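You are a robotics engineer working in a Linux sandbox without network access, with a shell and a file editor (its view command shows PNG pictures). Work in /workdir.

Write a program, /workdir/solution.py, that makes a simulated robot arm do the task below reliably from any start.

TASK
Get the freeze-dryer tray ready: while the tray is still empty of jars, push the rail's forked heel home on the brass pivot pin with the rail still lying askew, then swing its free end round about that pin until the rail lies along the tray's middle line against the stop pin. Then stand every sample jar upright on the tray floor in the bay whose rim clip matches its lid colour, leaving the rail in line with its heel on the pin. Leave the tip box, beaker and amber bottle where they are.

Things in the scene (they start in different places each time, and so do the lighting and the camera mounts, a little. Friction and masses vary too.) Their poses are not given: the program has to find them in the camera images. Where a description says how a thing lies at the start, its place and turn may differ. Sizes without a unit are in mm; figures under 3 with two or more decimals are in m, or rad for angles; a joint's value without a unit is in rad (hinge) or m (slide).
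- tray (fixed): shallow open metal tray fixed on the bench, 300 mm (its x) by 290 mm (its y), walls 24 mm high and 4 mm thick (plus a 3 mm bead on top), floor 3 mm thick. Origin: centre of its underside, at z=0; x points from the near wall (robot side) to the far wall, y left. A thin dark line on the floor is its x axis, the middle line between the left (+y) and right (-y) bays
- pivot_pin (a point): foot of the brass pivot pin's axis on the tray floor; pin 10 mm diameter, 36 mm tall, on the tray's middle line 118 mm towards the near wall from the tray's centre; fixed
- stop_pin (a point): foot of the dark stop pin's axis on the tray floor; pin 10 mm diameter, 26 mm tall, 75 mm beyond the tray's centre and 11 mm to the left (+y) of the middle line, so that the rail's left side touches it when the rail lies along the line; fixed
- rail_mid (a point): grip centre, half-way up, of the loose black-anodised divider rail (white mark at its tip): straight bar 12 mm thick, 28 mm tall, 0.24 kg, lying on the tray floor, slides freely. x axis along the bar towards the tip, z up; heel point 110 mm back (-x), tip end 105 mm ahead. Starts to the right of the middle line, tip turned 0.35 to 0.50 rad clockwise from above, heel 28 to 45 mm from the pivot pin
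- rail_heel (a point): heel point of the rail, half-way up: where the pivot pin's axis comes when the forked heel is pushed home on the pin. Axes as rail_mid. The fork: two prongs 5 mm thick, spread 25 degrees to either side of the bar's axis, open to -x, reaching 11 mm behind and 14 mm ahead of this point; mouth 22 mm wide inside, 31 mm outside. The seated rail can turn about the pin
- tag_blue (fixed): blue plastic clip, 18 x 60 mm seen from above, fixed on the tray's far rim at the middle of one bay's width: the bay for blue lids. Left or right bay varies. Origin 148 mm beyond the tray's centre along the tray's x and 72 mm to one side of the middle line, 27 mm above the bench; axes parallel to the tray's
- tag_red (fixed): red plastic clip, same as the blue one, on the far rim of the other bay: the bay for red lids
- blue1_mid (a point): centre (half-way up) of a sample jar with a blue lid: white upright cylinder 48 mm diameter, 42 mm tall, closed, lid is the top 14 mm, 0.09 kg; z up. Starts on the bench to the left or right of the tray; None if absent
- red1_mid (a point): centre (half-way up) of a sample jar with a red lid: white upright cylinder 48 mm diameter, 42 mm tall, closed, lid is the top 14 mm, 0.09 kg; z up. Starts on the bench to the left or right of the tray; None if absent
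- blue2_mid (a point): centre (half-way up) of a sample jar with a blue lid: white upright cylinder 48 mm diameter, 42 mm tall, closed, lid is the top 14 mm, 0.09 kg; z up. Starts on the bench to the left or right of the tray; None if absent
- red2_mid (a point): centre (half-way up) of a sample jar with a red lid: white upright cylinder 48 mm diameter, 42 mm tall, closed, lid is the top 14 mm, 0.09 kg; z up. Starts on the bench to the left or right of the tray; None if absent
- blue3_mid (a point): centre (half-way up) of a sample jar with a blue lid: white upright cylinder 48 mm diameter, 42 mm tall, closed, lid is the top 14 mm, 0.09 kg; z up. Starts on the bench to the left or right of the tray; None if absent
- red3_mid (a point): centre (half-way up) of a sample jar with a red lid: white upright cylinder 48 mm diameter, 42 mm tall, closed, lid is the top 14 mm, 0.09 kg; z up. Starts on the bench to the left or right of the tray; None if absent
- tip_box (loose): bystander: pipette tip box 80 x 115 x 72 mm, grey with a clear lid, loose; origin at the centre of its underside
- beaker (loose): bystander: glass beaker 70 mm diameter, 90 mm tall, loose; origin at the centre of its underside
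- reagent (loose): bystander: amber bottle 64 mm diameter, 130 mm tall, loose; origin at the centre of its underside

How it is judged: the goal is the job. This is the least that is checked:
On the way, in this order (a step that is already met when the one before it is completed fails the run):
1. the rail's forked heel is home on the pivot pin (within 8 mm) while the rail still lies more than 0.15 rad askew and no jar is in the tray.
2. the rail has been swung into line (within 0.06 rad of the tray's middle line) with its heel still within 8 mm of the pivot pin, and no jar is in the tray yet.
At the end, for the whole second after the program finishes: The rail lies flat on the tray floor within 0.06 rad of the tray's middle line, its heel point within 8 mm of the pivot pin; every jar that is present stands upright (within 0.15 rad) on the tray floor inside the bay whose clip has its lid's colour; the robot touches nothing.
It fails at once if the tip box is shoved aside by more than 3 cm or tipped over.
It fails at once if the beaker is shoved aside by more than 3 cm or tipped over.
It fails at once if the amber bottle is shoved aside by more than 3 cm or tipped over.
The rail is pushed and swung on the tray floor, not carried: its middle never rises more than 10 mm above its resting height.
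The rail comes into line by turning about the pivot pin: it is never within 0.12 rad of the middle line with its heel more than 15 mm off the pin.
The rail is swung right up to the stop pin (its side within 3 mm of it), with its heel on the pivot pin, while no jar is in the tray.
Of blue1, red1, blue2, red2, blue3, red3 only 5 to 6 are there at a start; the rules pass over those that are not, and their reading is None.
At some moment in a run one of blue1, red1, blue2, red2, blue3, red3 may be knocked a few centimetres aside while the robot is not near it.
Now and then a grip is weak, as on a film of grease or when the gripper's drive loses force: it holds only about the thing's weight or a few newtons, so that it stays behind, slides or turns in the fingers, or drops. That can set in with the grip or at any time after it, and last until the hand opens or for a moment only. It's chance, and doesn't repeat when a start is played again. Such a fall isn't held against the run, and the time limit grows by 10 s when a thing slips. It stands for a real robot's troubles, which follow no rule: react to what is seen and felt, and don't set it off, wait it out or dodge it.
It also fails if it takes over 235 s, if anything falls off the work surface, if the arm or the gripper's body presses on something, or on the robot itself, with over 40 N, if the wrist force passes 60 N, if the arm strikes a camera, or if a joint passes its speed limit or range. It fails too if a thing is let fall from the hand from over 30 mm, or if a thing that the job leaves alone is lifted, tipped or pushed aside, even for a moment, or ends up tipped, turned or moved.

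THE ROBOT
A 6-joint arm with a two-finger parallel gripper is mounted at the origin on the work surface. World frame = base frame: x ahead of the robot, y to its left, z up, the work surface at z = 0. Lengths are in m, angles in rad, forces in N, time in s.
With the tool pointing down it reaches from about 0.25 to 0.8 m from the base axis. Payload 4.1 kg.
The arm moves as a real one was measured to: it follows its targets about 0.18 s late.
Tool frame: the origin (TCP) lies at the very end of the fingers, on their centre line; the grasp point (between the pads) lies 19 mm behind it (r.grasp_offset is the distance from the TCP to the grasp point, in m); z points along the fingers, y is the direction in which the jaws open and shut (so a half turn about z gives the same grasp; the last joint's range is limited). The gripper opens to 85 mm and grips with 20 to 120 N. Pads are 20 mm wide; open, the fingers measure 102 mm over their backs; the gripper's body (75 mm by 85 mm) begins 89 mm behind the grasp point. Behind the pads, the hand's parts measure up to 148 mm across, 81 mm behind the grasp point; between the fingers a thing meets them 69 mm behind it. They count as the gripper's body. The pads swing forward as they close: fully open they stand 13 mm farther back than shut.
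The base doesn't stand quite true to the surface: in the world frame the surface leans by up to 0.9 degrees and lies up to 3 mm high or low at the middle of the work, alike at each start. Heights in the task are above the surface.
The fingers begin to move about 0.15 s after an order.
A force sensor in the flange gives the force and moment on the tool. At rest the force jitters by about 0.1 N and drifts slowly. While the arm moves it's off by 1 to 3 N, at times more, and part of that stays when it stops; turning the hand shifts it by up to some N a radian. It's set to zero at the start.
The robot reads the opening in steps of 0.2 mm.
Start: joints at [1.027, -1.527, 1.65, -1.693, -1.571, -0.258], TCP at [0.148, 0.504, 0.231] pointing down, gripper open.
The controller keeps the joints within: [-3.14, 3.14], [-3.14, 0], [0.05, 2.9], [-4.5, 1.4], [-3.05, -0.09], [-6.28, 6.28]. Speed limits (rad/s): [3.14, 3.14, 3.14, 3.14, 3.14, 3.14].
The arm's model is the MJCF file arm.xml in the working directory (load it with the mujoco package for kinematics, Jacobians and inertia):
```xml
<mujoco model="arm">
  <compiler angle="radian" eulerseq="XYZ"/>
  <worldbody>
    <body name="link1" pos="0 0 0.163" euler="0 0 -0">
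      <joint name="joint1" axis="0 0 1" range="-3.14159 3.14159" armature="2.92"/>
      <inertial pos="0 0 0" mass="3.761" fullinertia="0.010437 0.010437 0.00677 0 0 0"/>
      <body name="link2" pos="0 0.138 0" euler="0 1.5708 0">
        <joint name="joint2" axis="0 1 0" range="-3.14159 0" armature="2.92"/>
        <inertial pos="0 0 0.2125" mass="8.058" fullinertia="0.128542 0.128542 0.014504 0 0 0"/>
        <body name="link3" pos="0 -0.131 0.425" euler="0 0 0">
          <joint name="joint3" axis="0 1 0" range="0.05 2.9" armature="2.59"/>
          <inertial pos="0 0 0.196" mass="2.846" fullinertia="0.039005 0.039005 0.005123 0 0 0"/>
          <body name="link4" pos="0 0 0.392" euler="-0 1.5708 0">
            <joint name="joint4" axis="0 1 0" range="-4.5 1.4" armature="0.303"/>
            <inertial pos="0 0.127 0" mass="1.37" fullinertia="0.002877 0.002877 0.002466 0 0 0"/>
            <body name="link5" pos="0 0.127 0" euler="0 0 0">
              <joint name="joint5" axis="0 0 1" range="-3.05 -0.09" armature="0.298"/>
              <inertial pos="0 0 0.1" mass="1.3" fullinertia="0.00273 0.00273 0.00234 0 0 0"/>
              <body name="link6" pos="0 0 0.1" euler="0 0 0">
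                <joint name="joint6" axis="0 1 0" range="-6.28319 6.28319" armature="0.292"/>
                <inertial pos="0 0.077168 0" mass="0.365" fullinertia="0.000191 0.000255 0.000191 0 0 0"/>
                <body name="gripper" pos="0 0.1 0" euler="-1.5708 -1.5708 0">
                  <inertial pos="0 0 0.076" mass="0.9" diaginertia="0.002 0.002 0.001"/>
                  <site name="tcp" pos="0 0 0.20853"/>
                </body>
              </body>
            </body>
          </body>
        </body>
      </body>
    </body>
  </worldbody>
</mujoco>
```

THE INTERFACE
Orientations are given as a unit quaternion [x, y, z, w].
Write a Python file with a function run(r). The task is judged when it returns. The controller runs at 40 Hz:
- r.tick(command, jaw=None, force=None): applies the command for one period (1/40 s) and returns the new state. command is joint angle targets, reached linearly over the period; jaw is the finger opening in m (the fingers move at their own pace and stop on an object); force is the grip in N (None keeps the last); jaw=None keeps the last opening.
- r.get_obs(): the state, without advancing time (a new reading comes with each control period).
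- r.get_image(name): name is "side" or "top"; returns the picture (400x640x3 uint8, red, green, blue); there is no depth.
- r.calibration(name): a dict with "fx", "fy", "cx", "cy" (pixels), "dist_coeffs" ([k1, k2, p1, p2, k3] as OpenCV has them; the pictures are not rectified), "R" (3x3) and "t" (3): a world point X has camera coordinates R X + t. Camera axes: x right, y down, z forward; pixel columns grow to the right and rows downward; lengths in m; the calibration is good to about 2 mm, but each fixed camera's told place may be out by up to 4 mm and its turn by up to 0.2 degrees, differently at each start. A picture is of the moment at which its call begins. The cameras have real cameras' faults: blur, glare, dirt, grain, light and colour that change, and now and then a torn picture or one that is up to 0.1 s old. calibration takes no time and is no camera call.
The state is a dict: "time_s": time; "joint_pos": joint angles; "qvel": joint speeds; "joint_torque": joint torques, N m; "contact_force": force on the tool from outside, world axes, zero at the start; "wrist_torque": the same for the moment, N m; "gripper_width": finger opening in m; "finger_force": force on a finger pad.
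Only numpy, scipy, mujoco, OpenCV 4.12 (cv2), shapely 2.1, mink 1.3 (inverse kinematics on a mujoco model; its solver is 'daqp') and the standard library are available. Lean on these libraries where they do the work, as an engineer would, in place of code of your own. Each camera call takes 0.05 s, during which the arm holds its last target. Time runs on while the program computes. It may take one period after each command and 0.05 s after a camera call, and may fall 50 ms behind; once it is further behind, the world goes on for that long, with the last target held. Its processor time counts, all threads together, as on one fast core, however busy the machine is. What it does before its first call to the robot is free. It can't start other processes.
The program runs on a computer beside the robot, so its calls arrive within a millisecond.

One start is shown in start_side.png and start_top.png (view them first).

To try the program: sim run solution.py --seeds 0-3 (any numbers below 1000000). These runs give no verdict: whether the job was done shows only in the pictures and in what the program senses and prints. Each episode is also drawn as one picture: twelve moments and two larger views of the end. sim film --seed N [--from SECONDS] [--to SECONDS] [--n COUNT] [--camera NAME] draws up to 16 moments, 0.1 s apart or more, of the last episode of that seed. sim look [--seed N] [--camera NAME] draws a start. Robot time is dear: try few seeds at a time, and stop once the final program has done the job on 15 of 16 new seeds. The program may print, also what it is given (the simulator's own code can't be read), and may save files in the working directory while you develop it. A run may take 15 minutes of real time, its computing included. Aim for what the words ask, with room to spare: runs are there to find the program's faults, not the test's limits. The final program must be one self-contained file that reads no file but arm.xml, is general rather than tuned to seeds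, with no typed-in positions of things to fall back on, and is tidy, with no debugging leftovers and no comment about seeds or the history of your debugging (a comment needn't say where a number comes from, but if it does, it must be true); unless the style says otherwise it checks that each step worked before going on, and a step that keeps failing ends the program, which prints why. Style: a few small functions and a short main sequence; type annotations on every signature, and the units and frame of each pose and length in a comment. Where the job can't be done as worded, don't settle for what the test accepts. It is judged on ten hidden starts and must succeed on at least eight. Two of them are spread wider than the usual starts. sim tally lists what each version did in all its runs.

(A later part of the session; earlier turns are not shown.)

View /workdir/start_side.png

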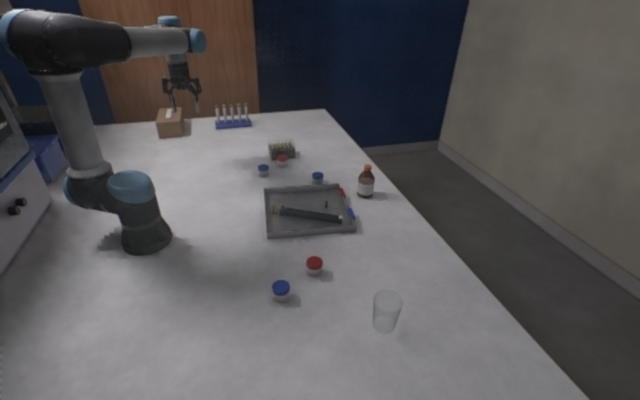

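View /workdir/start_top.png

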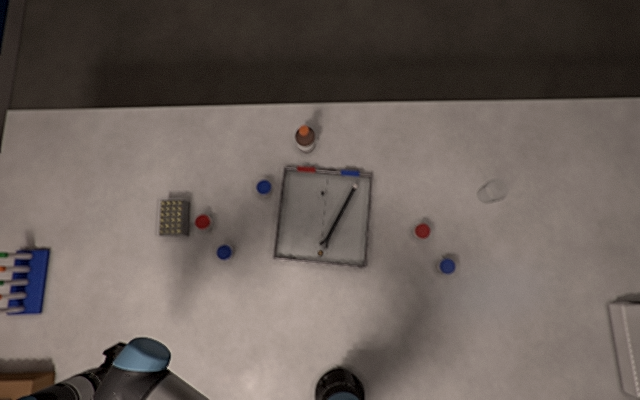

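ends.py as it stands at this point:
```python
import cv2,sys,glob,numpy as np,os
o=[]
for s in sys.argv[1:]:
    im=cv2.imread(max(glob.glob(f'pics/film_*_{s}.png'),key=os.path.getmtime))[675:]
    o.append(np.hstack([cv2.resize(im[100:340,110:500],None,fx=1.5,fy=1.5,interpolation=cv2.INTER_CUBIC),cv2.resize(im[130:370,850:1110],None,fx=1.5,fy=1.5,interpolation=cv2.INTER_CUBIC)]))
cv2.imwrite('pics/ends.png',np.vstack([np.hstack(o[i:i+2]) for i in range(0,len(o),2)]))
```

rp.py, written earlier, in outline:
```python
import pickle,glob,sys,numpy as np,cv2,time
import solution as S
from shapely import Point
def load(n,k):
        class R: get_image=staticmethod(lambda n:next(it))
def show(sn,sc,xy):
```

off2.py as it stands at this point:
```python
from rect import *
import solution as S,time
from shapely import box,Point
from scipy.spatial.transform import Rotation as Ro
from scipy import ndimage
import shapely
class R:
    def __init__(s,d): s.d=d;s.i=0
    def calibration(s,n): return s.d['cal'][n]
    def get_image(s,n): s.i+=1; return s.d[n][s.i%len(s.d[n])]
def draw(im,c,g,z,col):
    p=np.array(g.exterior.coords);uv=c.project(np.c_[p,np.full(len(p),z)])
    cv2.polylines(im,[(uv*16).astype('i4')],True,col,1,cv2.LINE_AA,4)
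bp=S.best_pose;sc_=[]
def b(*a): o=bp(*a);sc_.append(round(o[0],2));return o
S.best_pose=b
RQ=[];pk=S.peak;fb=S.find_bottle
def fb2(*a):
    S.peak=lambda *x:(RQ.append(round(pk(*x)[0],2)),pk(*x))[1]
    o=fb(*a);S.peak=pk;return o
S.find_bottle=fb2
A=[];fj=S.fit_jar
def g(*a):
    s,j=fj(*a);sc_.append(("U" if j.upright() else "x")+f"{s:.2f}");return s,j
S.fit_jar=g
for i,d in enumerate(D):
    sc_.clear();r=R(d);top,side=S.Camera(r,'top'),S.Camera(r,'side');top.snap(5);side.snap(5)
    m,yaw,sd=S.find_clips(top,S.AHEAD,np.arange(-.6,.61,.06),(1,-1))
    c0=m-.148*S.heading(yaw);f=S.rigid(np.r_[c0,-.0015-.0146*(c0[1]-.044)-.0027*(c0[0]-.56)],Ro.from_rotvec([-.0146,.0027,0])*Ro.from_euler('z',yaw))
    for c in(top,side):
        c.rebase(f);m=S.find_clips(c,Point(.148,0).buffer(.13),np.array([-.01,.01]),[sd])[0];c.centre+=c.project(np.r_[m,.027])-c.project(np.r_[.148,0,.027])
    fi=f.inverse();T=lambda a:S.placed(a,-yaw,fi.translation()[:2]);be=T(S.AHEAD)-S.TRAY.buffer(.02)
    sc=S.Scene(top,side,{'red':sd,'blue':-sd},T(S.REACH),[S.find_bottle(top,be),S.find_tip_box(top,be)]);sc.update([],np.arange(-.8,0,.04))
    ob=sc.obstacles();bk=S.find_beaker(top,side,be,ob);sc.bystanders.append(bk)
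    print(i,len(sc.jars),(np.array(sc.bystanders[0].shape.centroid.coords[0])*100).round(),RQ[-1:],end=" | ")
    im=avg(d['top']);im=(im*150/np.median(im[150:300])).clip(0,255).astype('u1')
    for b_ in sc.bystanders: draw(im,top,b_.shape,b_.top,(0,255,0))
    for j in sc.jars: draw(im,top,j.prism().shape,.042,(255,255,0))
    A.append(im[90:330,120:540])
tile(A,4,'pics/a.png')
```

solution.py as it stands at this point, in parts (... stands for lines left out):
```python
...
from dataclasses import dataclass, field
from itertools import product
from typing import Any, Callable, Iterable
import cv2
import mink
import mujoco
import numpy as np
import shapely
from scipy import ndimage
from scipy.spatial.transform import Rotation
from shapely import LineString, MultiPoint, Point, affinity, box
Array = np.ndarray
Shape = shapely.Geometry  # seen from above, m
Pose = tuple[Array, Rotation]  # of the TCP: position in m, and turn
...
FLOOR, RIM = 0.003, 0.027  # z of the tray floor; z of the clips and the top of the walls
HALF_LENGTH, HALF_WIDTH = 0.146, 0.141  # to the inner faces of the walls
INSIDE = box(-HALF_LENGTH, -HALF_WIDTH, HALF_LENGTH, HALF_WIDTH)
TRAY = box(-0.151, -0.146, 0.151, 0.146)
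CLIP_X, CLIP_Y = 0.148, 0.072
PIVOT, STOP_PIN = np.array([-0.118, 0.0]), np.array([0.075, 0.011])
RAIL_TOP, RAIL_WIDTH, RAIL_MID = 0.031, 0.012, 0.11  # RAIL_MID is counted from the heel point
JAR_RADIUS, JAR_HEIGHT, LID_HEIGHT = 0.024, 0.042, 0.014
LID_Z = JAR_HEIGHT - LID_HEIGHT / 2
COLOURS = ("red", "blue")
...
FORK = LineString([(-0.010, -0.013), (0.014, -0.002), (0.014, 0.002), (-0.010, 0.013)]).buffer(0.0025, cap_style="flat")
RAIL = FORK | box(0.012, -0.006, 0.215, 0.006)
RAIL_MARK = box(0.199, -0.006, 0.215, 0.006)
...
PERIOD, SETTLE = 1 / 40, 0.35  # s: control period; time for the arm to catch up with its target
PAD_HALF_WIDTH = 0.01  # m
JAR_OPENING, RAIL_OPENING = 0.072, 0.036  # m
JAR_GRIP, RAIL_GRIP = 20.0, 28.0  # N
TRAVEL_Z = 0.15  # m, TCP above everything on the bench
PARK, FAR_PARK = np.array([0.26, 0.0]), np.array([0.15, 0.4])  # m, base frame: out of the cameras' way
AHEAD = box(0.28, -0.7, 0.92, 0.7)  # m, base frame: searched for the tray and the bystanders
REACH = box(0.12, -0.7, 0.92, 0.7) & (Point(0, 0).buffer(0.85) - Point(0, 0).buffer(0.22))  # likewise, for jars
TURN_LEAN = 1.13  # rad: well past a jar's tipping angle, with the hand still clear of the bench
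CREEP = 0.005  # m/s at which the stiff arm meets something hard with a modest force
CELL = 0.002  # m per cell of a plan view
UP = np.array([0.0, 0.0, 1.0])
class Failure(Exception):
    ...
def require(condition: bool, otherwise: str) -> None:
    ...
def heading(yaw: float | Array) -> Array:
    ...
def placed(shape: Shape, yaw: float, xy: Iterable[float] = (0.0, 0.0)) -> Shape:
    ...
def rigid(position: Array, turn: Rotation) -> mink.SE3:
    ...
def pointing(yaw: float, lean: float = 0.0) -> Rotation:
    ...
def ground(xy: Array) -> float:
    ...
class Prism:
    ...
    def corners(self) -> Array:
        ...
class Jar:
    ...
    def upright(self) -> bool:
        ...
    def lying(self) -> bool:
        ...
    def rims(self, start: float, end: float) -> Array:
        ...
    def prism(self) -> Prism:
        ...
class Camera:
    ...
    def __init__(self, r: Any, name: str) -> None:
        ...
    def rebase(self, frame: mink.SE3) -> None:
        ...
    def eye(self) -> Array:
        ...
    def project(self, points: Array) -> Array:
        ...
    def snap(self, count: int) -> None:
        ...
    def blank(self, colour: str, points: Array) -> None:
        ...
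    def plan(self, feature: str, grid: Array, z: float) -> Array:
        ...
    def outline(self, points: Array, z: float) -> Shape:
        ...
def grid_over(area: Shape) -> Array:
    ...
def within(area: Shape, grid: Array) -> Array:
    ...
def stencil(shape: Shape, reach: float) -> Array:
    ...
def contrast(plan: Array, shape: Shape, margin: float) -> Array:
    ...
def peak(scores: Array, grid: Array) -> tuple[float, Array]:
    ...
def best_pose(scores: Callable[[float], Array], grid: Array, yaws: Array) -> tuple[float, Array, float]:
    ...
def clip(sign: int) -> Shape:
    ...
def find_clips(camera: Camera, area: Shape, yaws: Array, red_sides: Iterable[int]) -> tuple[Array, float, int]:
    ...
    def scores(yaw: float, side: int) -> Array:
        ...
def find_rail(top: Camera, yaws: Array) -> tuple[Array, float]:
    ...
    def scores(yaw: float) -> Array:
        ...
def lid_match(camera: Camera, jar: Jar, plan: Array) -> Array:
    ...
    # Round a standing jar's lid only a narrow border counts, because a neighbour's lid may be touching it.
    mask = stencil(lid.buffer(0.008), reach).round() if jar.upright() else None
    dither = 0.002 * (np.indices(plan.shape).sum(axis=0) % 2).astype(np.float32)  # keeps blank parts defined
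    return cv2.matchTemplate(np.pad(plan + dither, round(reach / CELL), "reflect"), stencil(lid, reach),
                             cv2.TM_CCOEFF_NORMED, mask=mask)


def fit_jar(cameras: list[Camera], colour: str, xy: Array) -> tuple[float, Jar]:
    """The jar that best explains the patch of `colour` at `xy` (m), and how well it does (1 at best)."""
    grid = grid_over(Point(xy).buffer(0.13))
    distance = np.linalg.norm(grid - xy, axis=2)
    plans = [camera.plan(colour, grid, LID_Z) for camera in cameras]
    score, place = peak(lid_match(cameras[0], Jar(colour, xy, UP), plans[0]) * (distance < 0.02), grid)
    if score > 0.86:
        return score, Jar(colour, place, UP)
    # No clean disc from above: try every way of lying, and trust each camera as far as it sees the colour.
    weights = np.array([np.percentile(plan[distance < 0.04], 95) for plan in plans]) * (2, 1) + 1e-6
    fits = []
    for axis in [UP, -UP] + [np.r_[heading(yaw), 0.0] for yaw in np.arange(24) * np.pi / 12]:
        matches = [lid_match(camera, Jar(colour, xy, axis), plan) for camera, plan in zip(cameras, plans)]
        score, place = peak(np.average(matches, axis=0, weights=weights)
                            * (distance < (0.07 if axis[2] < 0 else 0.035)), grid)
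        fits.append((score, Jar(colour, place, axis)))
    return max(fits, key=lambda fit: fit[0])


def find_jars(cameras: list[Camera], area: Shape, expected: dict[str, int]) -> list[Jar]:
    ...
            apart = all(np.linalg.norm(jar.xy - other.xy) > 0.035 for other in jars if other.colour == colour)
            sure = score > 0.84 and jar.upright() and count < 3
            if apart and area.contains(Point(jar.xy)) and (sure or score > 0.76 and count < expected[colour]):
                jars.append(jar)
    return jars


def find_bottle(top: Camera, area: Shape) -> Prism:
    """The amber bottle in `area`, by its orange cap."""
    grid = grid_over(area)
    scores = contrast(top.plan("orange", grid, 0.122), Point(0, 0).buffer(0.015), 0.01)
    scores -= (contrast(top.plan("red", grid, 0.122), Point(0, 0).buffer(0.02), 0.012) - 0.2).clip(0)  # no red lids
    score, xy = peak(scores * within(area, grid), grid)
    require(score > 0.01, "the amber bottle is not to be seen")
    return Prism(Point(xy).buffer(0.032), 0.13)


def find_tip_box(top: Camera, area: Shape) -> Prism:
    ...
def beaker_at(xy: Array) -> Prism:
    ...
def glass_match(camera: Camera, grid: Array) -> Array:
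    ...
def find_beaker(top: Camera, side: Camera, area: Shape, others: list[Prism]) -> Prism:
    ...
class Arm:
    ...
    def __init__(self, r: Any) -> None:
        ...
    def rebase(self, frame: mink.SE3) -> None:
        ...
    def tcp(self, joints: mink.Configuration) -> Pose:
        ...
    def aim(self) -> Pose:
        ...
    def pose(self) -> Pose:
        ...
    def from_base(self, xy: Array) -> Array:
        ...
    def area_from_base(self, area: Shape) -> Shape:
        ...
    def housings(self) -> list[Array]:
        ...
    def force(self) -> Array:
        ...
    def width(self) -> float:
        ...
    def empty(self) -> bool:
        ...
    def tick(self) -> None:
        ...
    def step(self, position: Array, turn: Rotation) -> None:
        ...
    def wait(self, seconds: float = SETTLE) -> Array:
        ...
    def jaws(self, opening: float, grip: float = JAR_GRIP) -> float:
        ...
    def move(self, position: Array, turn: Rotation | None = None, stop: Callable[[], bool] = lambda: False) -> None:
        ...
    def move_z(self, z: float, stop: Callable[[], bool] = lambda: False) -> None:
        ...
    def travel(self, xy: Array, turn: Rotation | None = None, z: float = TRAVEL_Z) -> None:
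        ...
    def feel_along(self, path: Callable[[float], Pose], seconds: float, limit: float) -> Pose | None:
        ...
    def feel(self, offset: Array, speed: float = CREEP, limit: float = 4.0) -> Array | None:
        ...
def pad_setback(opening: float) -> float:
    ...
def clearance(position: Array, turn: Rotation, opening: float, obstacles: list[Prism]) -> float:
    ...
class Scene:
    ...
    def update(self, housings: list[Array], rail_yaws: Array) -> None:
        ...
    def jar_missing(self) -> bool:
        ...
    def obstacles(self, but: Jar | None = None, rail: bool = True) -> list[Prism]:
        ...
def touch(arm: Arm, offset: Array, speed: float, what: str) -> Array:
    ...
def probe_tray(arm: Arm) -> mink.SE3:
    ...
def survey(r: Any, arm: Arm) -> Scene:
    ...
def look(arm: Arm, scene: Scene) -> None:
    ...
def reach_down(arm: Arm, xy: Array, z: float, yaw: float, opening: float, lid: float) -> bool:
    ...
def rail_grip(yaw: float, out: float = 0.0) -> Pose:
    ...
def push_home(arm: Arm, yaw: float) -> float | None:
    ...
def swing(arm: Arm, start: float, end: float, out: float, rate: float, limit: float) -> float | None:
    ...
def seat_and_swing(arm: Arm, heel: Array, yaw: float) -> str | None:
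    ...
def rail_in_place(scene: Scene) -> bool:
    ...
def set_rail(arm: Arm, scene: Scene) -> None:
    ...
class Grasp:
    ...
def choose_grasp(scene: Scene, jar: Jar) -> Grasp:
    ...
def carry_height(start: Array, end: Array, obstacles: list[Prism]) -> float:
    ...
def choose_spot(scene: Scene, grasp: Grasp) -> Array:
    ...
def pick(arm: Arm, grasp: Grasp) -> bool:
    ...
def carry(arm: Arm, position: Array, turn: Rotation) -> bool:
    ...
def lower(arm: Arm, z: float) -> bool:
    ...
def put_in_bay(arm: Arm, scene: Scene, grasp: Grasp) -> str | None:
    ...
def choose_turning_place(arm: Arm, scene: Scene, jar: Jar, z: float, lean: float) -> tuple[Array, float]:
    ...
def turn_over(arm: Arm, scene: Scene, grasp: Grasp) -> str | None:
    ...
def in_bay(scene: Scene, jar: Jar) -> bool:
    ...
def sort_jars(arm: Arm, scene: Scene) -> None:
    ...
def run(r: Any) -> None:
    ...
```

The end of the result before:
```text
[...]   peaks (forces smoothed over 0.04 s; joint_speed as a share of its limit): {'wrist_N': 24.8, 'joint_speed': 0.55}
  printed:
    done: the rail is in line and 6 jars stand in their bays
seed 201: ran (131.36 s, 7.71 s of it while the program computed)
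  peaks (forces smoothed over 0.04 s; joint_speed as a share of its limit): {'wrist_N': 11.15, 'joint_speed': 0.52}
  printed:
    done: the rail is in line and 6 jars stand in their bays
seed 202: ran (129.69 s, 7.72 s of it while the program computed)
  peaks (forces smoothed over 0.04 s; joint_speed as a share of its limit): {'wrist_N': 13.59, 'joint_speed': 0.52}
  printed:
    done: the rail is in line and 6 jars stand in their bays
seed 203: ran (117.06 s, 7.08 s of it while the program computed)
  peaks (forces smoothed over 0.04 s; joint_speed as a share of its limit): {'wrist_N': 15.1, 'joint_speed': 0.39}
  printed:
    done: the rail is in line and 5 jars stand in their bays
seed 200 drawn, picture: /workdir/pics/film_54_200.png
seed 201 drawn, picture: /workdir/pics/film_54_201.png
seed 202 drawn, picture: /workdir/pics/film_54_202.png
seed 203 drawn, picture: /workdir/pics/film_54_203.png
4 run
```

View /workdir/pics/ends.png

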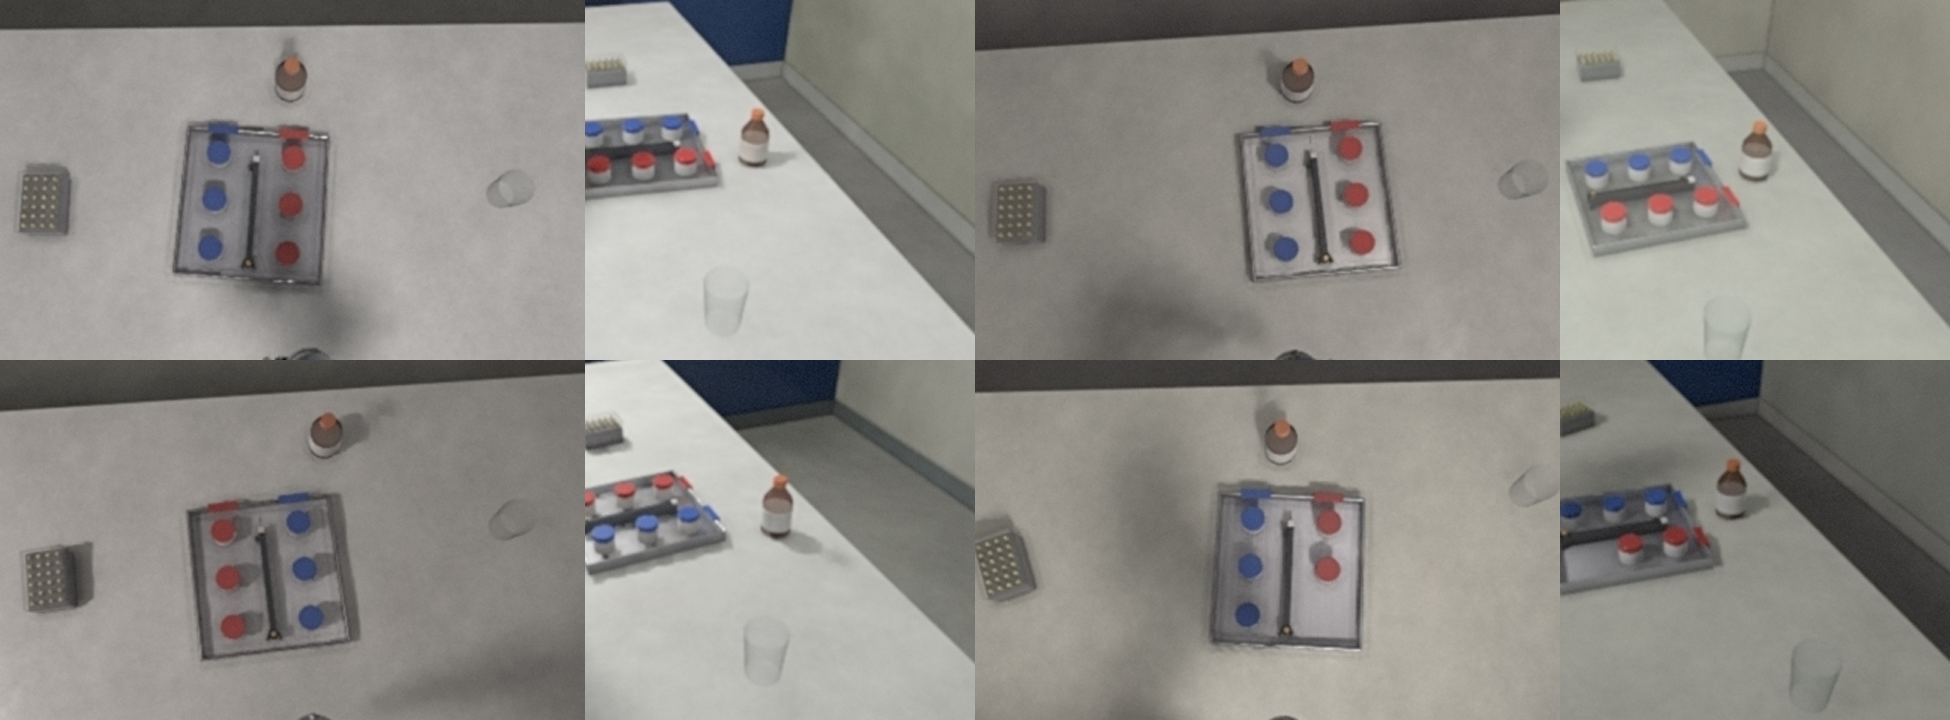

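```bash
cd /workdir; sed -i 's/850:1110/810:1070/' ends.py; sim run solution.py --seeds 204-207 | grep -v drawn; sim run solution.py --seeds 208-211| grep -v drawn; python3 ends.py 204 205 206 207 208 209 210 211
```

View /workdir/pics/ends.png

```text
seed 204: ran (121.33 s, 7.73 s of it while the program computed)
  peaks (forces smoothed over 0.04 s; joint_speed as a share of its limit): {'wrist_N': 11.71, 'joint_speed': 0.36}
  printed:
    done: the rail is in line and 5 jars stand in their bays
seed 205: ran (130.3 s, 7.77 s of it while the program computed)
  peaks (forces smoothed over 0.04 s; joint_speed as a share of its limit): {'wrist_N': 13.54, 'joint_speed': 0.57}
  printed:
    done: the rail is in line and 6 jars stand in their bays
seed 206: ran (132.77 s, 7.84 s of it while the program computed)
  peaks (forces smoothed over 0.04 s; joint_speed as a share of its limit): {'wrist_N': 13.59, 'joint_speed': 0.51}
  printed:
    done: the rail is in line and 6 jars stand in their bays
seed 207: ran (133.04 s, 7.74 s of it while the program computed)
  peaks (forces smoothed over 0.04 s; joint_speed as a share of its limit): {'wrist_N': 11.68, 'joint_speed': 0.46}
  printed:
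    done: the rail is in line and 6 jars stand in their bays
4 run
seed 208: ran (116.96 s, 7.78 s of it while the program computed)
  peaks (forces smoothed over 0.04 s; joint_speed as a share of its limit): {'wrist_N': 15.07, 'joint_speed': 0.44}
  printed:
    done: the rail is in line and 5 jars stand in their bays
seed 209: ran (129.87 s, 7.75 s of it while the program computed)
  peaks (forces smoothed over 0.04 s; joint_speed as a share of its limit): {'wrist_N': 11.91, 'joint_speed': 0.38}
  printed:
    done: the rail is in line and 6 jars stand in their bays
seed 210: ran (118.12 s, 7.09 s of it while the program computed)
  peaks (forces smoothed over 0.04 s; joint_speed as a share of its limit): {'wrist_N': 16.63, 'joint_speed': 0.48}
  printed:
    done: the rail is in line and 5 jars stand in their bays
seed 211: ran (117.18 s, 6.88 s of it while the program computed)
  peaks (forces smoothed over 0.04 s; joint_speed as a share of its limit): {'wrist_N': 13.05, 'joint_speed': 0.36}
  printed:
    done: the rail is in line and 5 jars stand in their bays
4 run
```

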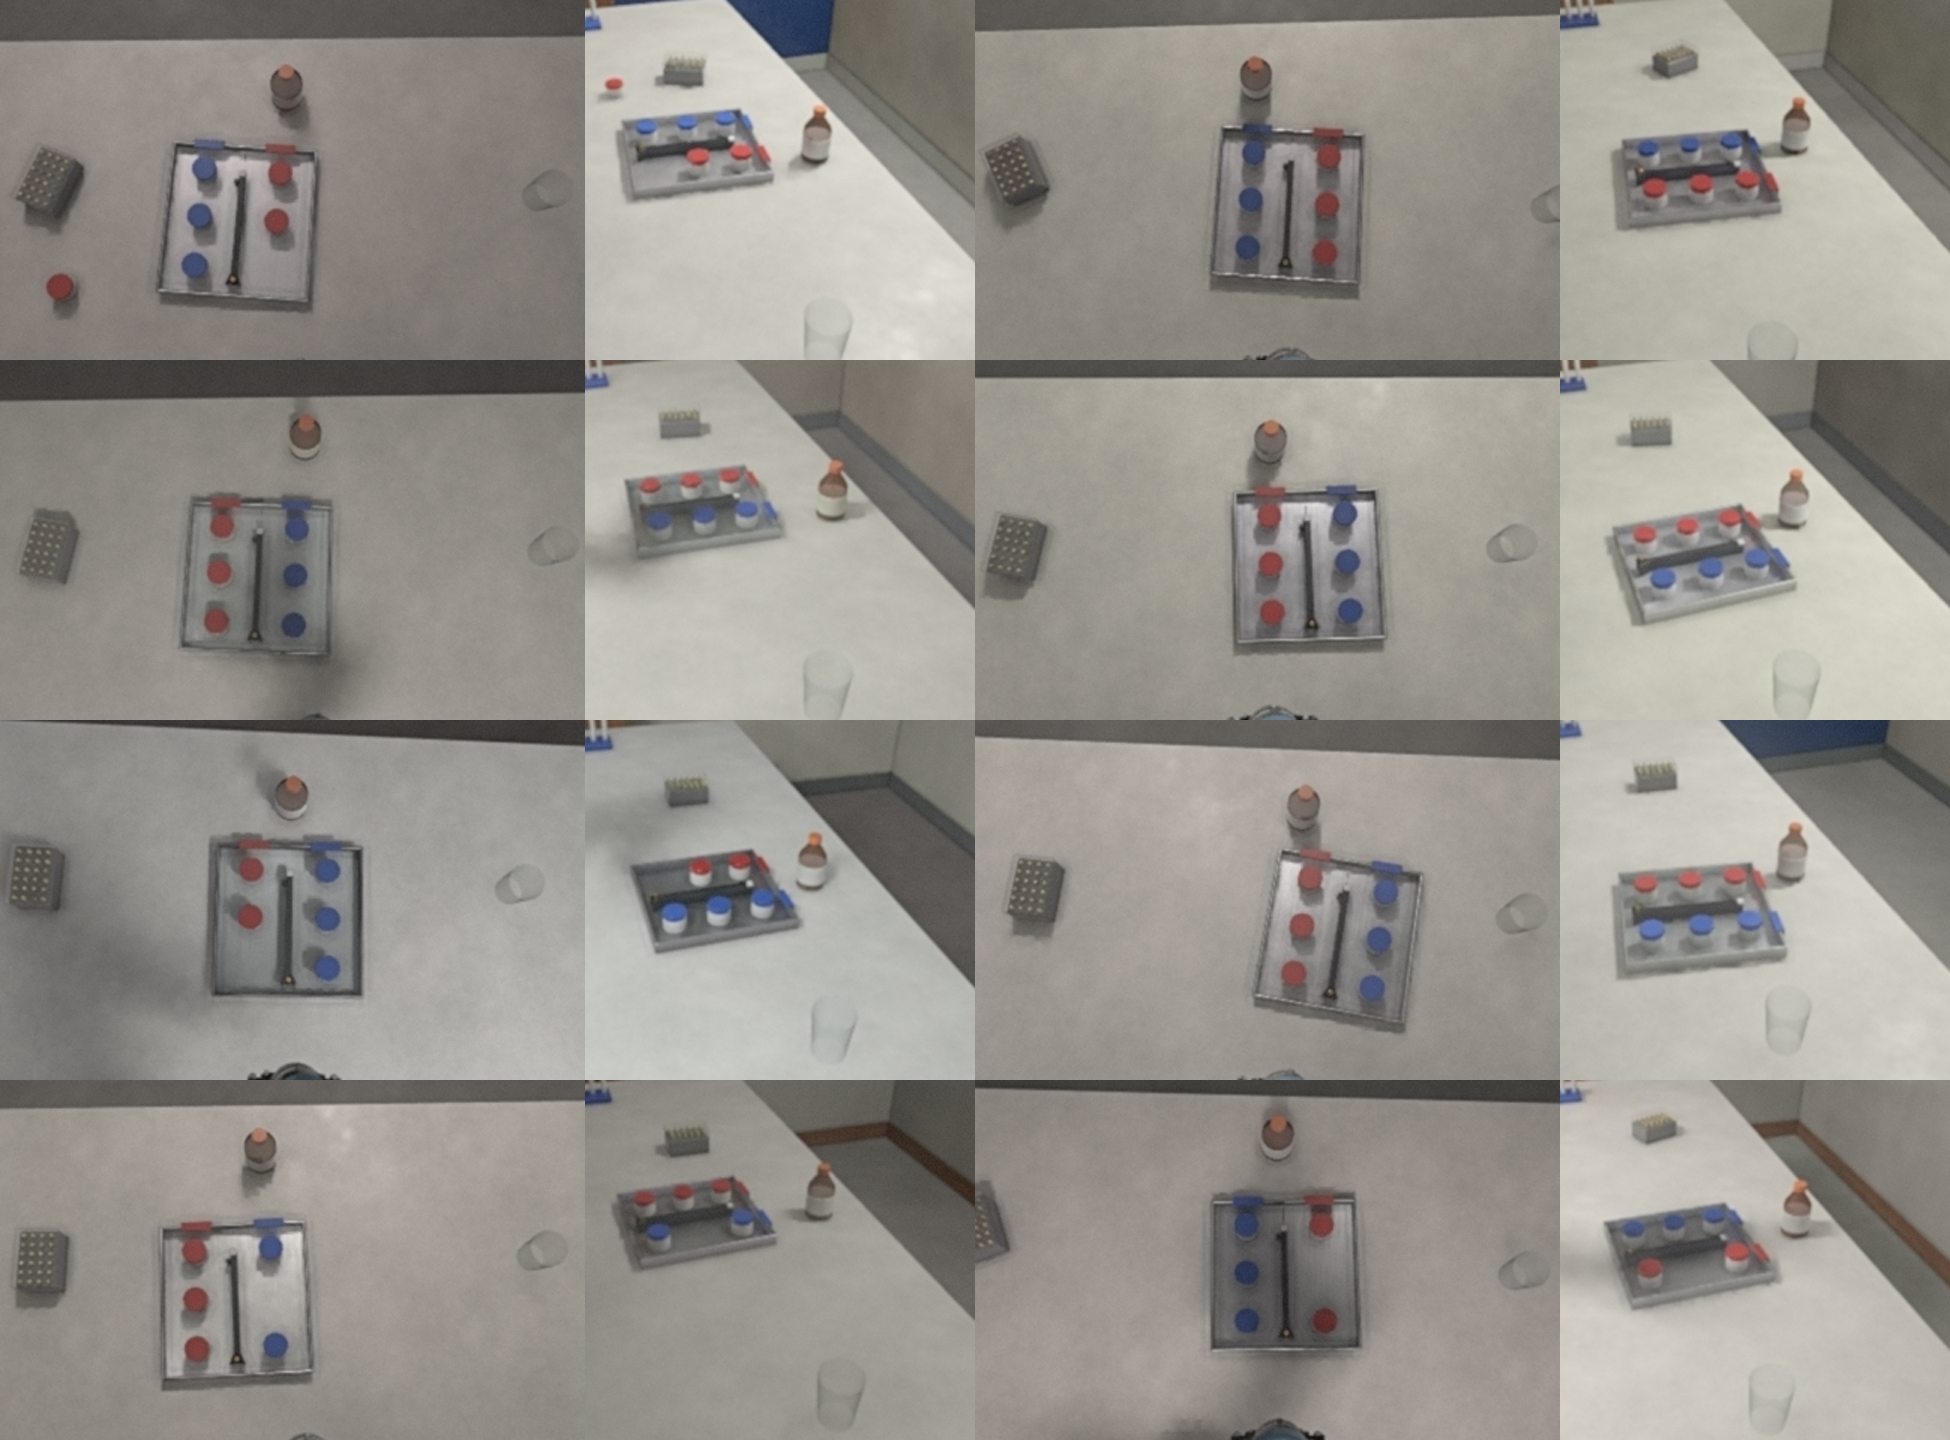

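```bash
cd /workdir; cat > e4.py <<'E'
def main(r):
    arm=Arm(r);sc=survey(r,arm);look(arm,sc)
E
cat solution.py hook.py e4.py > x.py; sim run x.py --seeds 204; cat > t6.py <<'E'
from rp import *
n=sorted(glob.glob('logs/*'))[-1][5:8];f=S.fit_jar
def g(c,col,xy,*a):
    s,j=f(c,col,xy,*a);print(col,(xy*1000).round(),round(s,2),(j.xy*1000).round(),j.axis.round(1));return s,j
S.fit_jar=g;rows=[]
for k in(0,1):
    sc,sn=load(n,k);sc.bystanders=[S.Prism(*b) for b in sn['by']];sc.update(sn['hous'],np.arange(-.6,.05,.04));rows.append(show(sn,sc,(-.16,.35)));print([np.round(b[0].centroid.coords[0],3) for b in sn['by']])
cv2.imwrite('pics/a.png',np.vstack(rows+[cv2.resize(np.hstack([sn['pic']['top'][0],sn['pic']['side'][0]]),(1120,350))])[...,::-1])
E
python3 t6.py
```

View /workdir/pics/a.png

```text
seed 204: ran (30.84 s, 4.69 s of it while the program computed)
  peaks (forces smoothed over 0.04 s; joint_speed as a share of its limit): {'wrist_N': 11.71, 'joint_speed': 0.3}
  printed:
    t24 rail [ 30.7 -24.7] -0.406 r-92,-558 r-6,291 b23,-403 b-87,287 b123,-427
    t29 rail [ 30.6 -25. ] -0.402 r-92,-559 r-6,291 b-87,287 b70,-436 b124,-427
    log 013_611
seed 204 drawn, picture: /workdir/pics/film_63_204.png
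1 run
red [ -92. -558.] 0.94 [ -92. -558.] [0. 0. 1.]
red [ -6. 294.] 0.91 [ -6. 291.] [0. 0. 1.]
red [-156.  332.] 0.88 [-153.  350.] [-0. -1.  0.]
blue [ 124. -428.] 0.94 [ 123. -427.] [0. 0. 1.]
blue [  22. -404.] 0.95 [  23. -403.] [0. 0. 1.]
blue [-86. 288.] 0.94 [-87. 287.] [0. 0. 1.]
[array([ 0.27 , -0.075]), array([0.049, 0.38 ])]
red [ -92. -558.] 0.93 [ -92. -559.] [0. 0. 1.]
red [ -6. 294.] 0.92 [ -6. 291.] [0. 0. 1.]
red [-156.  332.] 0.88 [-158.  350.] [ 0.3 -1.   0. ]
blue [  68. -436.] 0.92 [  70. -436.] [0. 0. 1.]
blue [ 124. -426.] 0.91 [ 124. -427.] [0. 0. 1.]
blue [-86. 288.] 0.95 [-87. 287.] [0. 0. 1.]
[array([ 0.27 , -0.075]), array([0.049, 0.38 ]), array([ 0.093, -0.595])]
```

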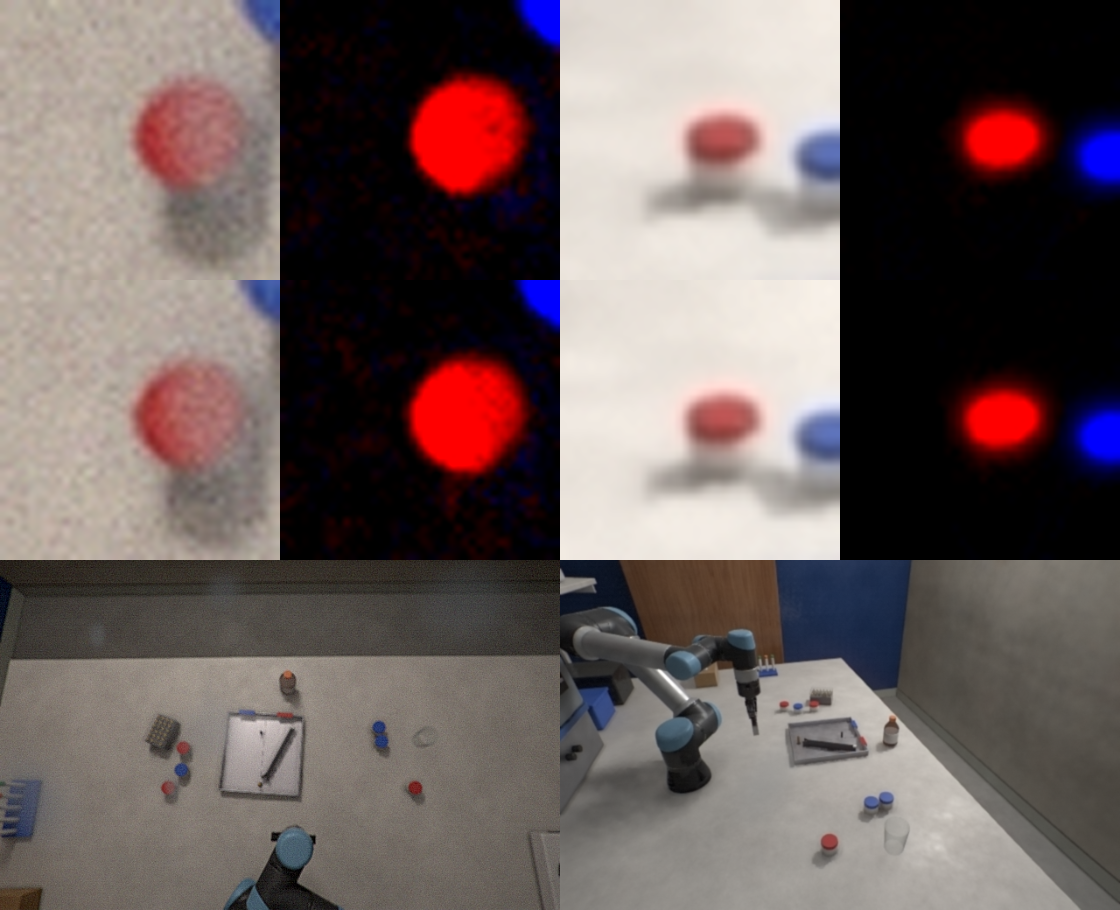

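```bash
cd /workdir; python3 - <<'E'
s=open('solution.py').read()
def rep(a,b,n=1):
    global s
    assert s.count(a)==n,(a,s.count(a)); s=s.replace(a,b)
a=s.index("def fit_jar");b=s.index("def find_bottle")
s=s[:a]+'''def fit_jar(cameras: list[Camera], colour: str, xy: Array) -> tuple[float, float, Jar]:
    """The jar that best explains the patch of `colour` at `xy` (m): (fit, 1 at best; depth of the colour; jar)."""
    grid = grid_over(Point(xy).buffer(0.13))
    distance = np.linalg.norm(grid - xy, axis=2)
    plans = [camera.plan(colour, grid, LID_Z) for camera in cameras]
    depths = np.array([np.percentile(plan[distance < 0.04], 95) for plan in plans]) + 1e-6

    def best(axis: Array, trust: Array, share: float, radius: float) -> tuple[float, float, Jar]:
        """Fit within `radius` (m), with the colour capped at a `share` of its depth, which evens out glare."""
        total = sum(weight / trust.sum() * lid_match(camera, Jar(colour, xy, axis), plan.clip(0, float(share * depth)))
                    for camera, plan, depth, weight in zip(cameras, plans, depths, trust) if weight)
        score, place = peak(total * (distance < radius), grid)
        return score, depths.min(), Jar(colour, place, axis)

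    trust = depths * (2, 1)  # each camera counts as far as it sees the colour
    for weights in (np.array([1.0, 0.0]), trust):
        for share in (1.0, 0.5, 0.25):
            if (standing := best(UP, weights, share, 0.025))[0] > 0.9:
                return standing
    fits = [best(UP, trust, 0.5, 0.035), best(-UP, trust, 1.0, 0.07)]
    fits += [best(np.r_[heading(yaw), 0.0], trust, 1.0, 0.035) for yaw in np.arange(24) * np.pi / 12]
    return max(fits, key=lambda fit: fit[0])


def find_jars(cameras: list[Camera], area: Shape, expected: dict[str, int]) -> list[Jar]:
    """The jars in `area`; a doubtful one is accepted only while there are fewer of its colour than `expected`."""
    grid = grid_over(area)
    jars: list[Jar] = []
    for colour in COLOURS:
        fits: list[tuple[float, float, Jar]] = []
        tried: list[Array] = []
        for camera, least in ((cameras[0], 0.04), (cameras[1], 0.1), (cameras[1], 0.025)):
            if least < 0.04 and sum(fit[0] > 0.85 for fit in fits) >= expected[colour]:
                break  # faint patches matter only when a jar is missing: upside down, it shows little lid
            scores = contrast(camera.plan(colour, grid, LID_Z), Point(0, 0).buffer(0.02), 0.012)
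            for xy in grid[(scores == ndimage.maximum_filter(scores, 21)) & (scores > least)]:
                if area.contains(Point(xy)) and all(np.linalg.norm(xy - other) > 0.035 for other in tried):
                    tried.append(xy)
                    fits.append(fit_jar(cameras, colour, xy))
        found: list[Jar] = []
        for score, depth, jar in sorted(fits, key=lambda fit: -fit[0]):
            sure = score > 0.87 and jar.upright() or score > 0.76 and depth > 0.25
            apart = all(np.linalg.norm(jar.xy - other.xy) > 0.035 for other in found)
            if apart and area.contains(Point(jar.xy)) and (sure or score > 0.76 and len(found) < expected[colour]):
                found.append(jar)
        jars += found[:3]
    return jars


'''+s[b:]
open('solution.py','w').write(s)
E
cat > t7.py <<'E'
from rp import *
f=S.fit_jar
def g(c,col,xy):
    s,d,j=f(c,col,xy);out.append((s,d,j));return s,d,j
S.fit_jar=g
def one(a):
    global out
    n,k=a;out=[];sc,sn=load(n,k);sc.bystanders=[S.Prism(*b) for b in sn['by']] or [S.Prism(sn['bottle'],.13)];sc.counts=dict(red=0,blue=0) if n>'002' else sc.counts
    t=time.time();sc.update(sn['hous'],np.arange(-.1,.05,.04))
    acc=[o for o in out if o[2] in sc.jars];rej=[o for o in out if o[2] not in sc.jars]
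    dv=max(min(np.linalg.norm(j.xy-o[1]) for j in sc.jars) for o in sn['jars'])
    return f"{n} {k} n{len(sc.jars)}/{len(sn['jars'])} min{min(o[0] for o in acc):.2f} dev{dv*1000:.0f} {[j.axis.round(1).tolist() for j in sc.jars if not j.upright()]} rej "+' '.join(f"{'U' if j.upright() else 'x'}{s:.2f}/{d:.2f}" for s,d,j in rej if s>.7)+f' {time.time()-t:.1f}s'
from multiprocessing import Pool
jobs=[]
for fn in sorted(glob.glob('logs/*'))[1:]:
    n=fn[5:8];L=len(pickle.load(open(fn,'rb'))['sn']);jobs+=[(n,k) for k in (range(1,L) if n in('001','002','012') else (1,L-1))]
with Pool(4) as p: print('\n'.join(p.map(one,jobs)))
E
python3 t7.py
python3 - <<'E'
h=open('off2.py').read()
h=h.replace('s,j=fj(*a);sc_.append(("U" if j.upright() else "x")+f"{s:.2f}");return s,j','s,dp,j=fj(*a);sc_.append(("U" if j.upright() else "x")+f"{s:.2f}/{dp:.2f}") if .7<s<.9 else 0;return s,dp,j')
a=h.index("    print(i,len");b=h.index("    im=avg")
h=h[:a]+'''    ref=sc.jars;print(i,len(ref),*[x for x in sc_ if isinstance(x,str)],end=' || ');rng=np.random.default_rng(i)
    yy,xx=np.mgrid[:400,:640]
    for j in ref:
        p=top.project(np.r_[j.xy,.04]);a=rng.uniform(0,6.3);p=p+rng.uniform(0,9)*S.heading(a);w=(1-rng.uniform(.6,.97)*np.exp(-((xx-p[0])**2+(yy-p[1])**2)/2/rng.uniform(5,10)**2)).astype('f4')
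        top.maps[j.colour]*=w
    sc.counts=dict(red=0,blue=0);sc.update([],np.array([-.4,-.39]));print(len(sc.jars),sum(not j.upright() for j in sc.jars),[round(1000*min(np.linalg.norm(j.xy-k.xy) for k in ref)) for j in sc.jars])
'''+h[b:]
open('off2.py','w').write(h)
E
python3 off2.py
```

```text
001 1 n6/6 min0.93 dev0 [[-0.5, -0.9, 0.0]] rej  0.5s
001 2 n6/5 min0.86 dev0 [[-1.0, -0.3, 0.0]] rej x0.81/0.01 x0.76/0.00 1.3s
001 3 n6/5 min0.82 dev0 [[-0.0, -0.0, -1.0]] rej  1.0s
001 4 n6/5 min0.79 dev44 [[-0.0, -0.0, -1.0], [-1.0, -0.3, 0.0]] rej x0.81/0.01 x0.73/0.00 x0.83/0.00 1.4s
001 5 n6/5 min0.79 dev44 [[-0.0, -0.0, -1.0], [-0.0, -0.0, -1.0]] rej  1.0s
002 1 n5/5 min0.91 dev0 [[-0.7, -0.7, 0.0]] rej x0.75/0.01 1.1s
002 2 n4/4 min0.91 dev0 [] rej x0.73/0.01 1.1s
002 3 n4/4 min0.91 dev0 [] rej  0.5s
002 4 n4/4 min0.91 dev0 [[-0.7, 0.7, 0.0]] rej  0.9s
002 5 n4/4 min0.91 dev0 [[-0.7, 0.7, 0.0]] rej  0.8s
002 6 n4/4 min0.91 dev0 [[-0.7, -0.7, 0.0]] rej x0.73/0.01 1.3s
002 7 n4/4 min0.91 dev0 [[-0.7, -0.7, 0.0]] rej  0.6s
002 8 n4/4 min0.91 dev0 [] rej x0.74/0.00 0.9s
002 9 n4/4 min0.91 dev0 [] rej  0.6s
003 1 n5/5 min0.92 dev2 [] rej  0.7s
003 6 n5/5 min0.94 dev0 [] rej  0.4s
004 1 n6/6 min0.92 dev4 [] rej  0.4s
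004 7 n6/6 min0.93 dev0 [] rej  0.4s
005 1 n6/6 min0.93 dev0 [] rej  0.4s
005 7 n6/6 min0.92 dev0 [] rej  0.4s
006 1 n5/5 min0.93 dev0 [] rej  0.4s
006 7 n5/5 min0.94 dev0 [] rej  0.3s
007 1 n5/5 min0.93 dev0 [] rej  0.4s
007 6 n5/5 min0.95 dev0 [] rej  0.4s
008 1 n6/6 min0.92 dev0 [] rej  0.4s
008 7 n6/6 min0.94 dev0 [] rej  0.4s
009 1 n5/5 min0.92 dev0 [] rej  2.2s
009 7 n5/5 min0.93 dev0 [] rej x0.73/0.02 1.7s
010 1 n6/6 min0.92 dev0 [] rej  0.4s
010 7 n6/6 min0.95 dev0 [] rej  0.4s
011 1 n5/5 min0.91 dev0 [] rej  0.4s
011 2 n5/5 min0.92 dev1 [[-0.7, -0.7, 0.0]] rej  0.5s
012 1 n5/5 min0.85 dev0 [] rej  0.6s
012 2 n5/5 min0.85 dev1 [[-0.5, -0.9, 0.0]] rej  0.8s
012 3 n5/5 min0.85 dev1 [[-0.5, -0.9, 0.0]] rej  0.7s
012 4 n5/5 min0.85 dev1 [] rej  0.6s
012 5 n5/5 min0.85 dev0 [] rej  0.6s
012 6 n5/5 min0.85 dev0 [] rej  0.6s
012 7 n5/5 min0.85 dev1 [] rej  0.6s
013 1 n6/5 min0.91 dev0 [] rej  0.4s
013 1 n6/5 min0.91 dev0 [] rej  0.4s
0 5 x0.73/0.01 || 5 0 [2, 1, 2, 2, 0]
1 6 x0.70/0.00 || 6 0 [2, 1, 1, 1, 1, 2]
2 6 || 6 0 [1, 1, 2, 2, 2, 2]
3 5 || 5 0 [2, 1, 0, 2, 3]
4 6 || 6 1 [2, 3, 26, 2, 2, 3]
5 5 || 5 0 [1, 2, 1, 2, 3]
6 5 || 5 0 [2, 1, 0, 1, 2]
7 5 || 5 0 [2, 1, 2, 2, 2]
8 5 || 5 0 [1, 1, 1, 2, 1]
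9 5 x0.71/0.01 || 5 0 [3, 1, 1, 3, 2]
10 5 x0.78/0.07 || 5 0 [2, 1, 1, 3, 1]
11 6 || 6 0 [1, 2, 1, 1, 3, 1]
12 6 || 6 0 [1, 1, 1, 3, 1, 2]
13 6 || 6 0 [2, 3, 2, 2, 0, 3]
14 6 || 6 0 [2, 2, 2, 2, 3, 2]
15 6 || 6 0 [2, 3, 1, 2, 2, 1]
16 5 || 5 0 [1, 0, 1, 1, 3]
17 6 || 6 0 [0, 1, 1, 1, 1, 2]
18 6 x0.72/0.07 || 6 0 [2, 0, 2, 3, 2, 3]
19 5 || 5 0 [2, 2, 2, 2, 2]
20 6 U0.76/0.00 || 6 0 [0, 2, 2, 0, 2, 2]
21 6 || 6 0 [2, 1, 2, 2, 1, 1]
22 5 || 5 0 [0, 2, 3, 0, 1]
23 5 || 5 0 [2, 2, 2, 3, 1]
24 6 || 6 0 [1, 2, 2, 2, 0, 1]
25 6 || 6 0 [0, 2, 1, 2, 1, 2]
26 6 || 6 0 [1, 2, 1, 3, 2, 1]
27 6 || 6 0 [2, 1, 1, 2, 2, 1]
28 6 || 5 0 [2, 2, 2, 2, 1]
29 6 || 6 0 [2, 0, 1, 1, 2, 1]
30 5 || 5 0 [1, 1, 2, 1, 1]
31 6 || 6 0 [0, 1, 1, 2, 1, 1]
32 5 || 5 0 [2, 3, 2, 0, 1]
33 6 || 6 0 [1, 2, 2, 1, 0, 1]
34 6 || 6 0 [3, 3, 2, 1, 0, 1]
35 6 || 6 0 [0, 2, 2, 2, 1, 1]
```

```bash
cd /workdir; sed -i 's/depth > 0.25/depth > 0.15/; s/fits = \[best(UP, trust, 0.5, 0.035), best(-UP/fits = [best(UP, trust, 0.5, 0.035), best(UP, trust, 0.25, 0.035), best(-UP/' solution.py; python3 t7.py | awk '$1>"002"||$1=="002"' | cut -c1-60 | head -30 | awk '{print $1,$2,$3,$6,$7}' | tr '\n' '|'; awk 'length>120{print FILENAME": "FNR}' solution.py
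sed -i 's/arm.opening=RAIL_OPENING;reach_down.*//' e3.py; cat solution.py hook.py e3.py > x.py; sim run x.py --seeds 8; sim run solution.py --seeds 204; python3 ends.py 8 204
```

View /workdir/pics/ends.png

```text
002 1 n5/5 [[-0.7, -0.7,|002 2 n4/4 [] rej|002 3 n4/4 [] rej|002 4 n4/4 [[-0.7, 0.7,|002 5 n4/4 [[-0.7, 0.7,|002 6 n4/4 [[-0.7, -0.7,|002 7 n4/4 [[-0.7, -0.7,|002 8 n4/4 [] rej|002 9 n4/4 [] rej|003 1 n5/5 [] rej|003 6 n5/5 [] rej|004 1 n6/6 [] rej|004 7 n6/6 [] rej|005 1 n6/6 [] rej|005 7 n6/6 [] rej|006 1 n5/5 [] rej|006 7 n5/5 [] rej|007 1 n5/5 [] rej|007 6 n5/5 [] rej|008 1 n6/6 [] rej|008 7 n6/6 [] rej|009 1 n5/5 [] rej|009 7 n5/5 [] rej|010 1 n6/6 [] rej|010 7 n6/6 [] rej|011 1 n5/5 [] rej|011 2 n5/5 [[-0.7, -0.7,|012 1 n5/5 [] rej|012 2 n5/5 [[-0.5, -0.9,|012 3 n5/5 [[-0.5, -0.9,|seed 8: ran (128.3 s, 7.85 s of it while the program computed)
  peaks (forces smoothed over 0.04 s; joint_speed as a share of its limit): {'wrist_N': 13.65, 'joint_speed': 0.63}
  printed:
    t24 rail [29.7 -9.7] -0.474 r27,309 r-19,-503 r-5,-417 b43,229 b72,-307
     home -0.8 home -0.9 home -1.0 stop 0.0059
    t47 rail [-0.3  1.4] -0.008 r-5,-417 r-19,-503 r25,319 b72,-307 b55,276
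    t63 rail [-0.7  0.7] 0.0 r-135,-501[-0.7 -0.7  0. ] r-19,-503 r25,319 b72,-307 b55,276
    pick True
    True
    t81 rail [-0.4  1.3] -0.008 r-1,117[1. 0. 0.] r-19,-503 r25,319 b72,-307 b55,276
    t97 rail [-0.7  0.7] -0.0 r-116,228[0.9 0.5 0. ] r-19,-503 r25,319 b72,-307 b55,276
    t113 rail [-0.3  1.3] -0.008 r-19,-503 r25,319 r-130,252 b72,-307 b55,276
    t126 rail [-0.7  0.7] -0.0 r94,-74 r-19,-503 r25,319 b72,-307 b55,276
    ok
    log 014_341
seed 8 drawn, picture: /workdir/pics/film_64_8.png
1 run
seed 204: ran (134.57 s, 7.84 s of it while the program computed)
  peaks (forces smoothed over 0.04 s; joint_speed as a share of its limit): {'wrist_N': 11.71, 'joint_speed': 0.37}
  printed:
    done: the rail is in line and 6 jars stand in their bays
seed 204 drawn, picture: /workdir/pics/film_65_204.png
1 run
```

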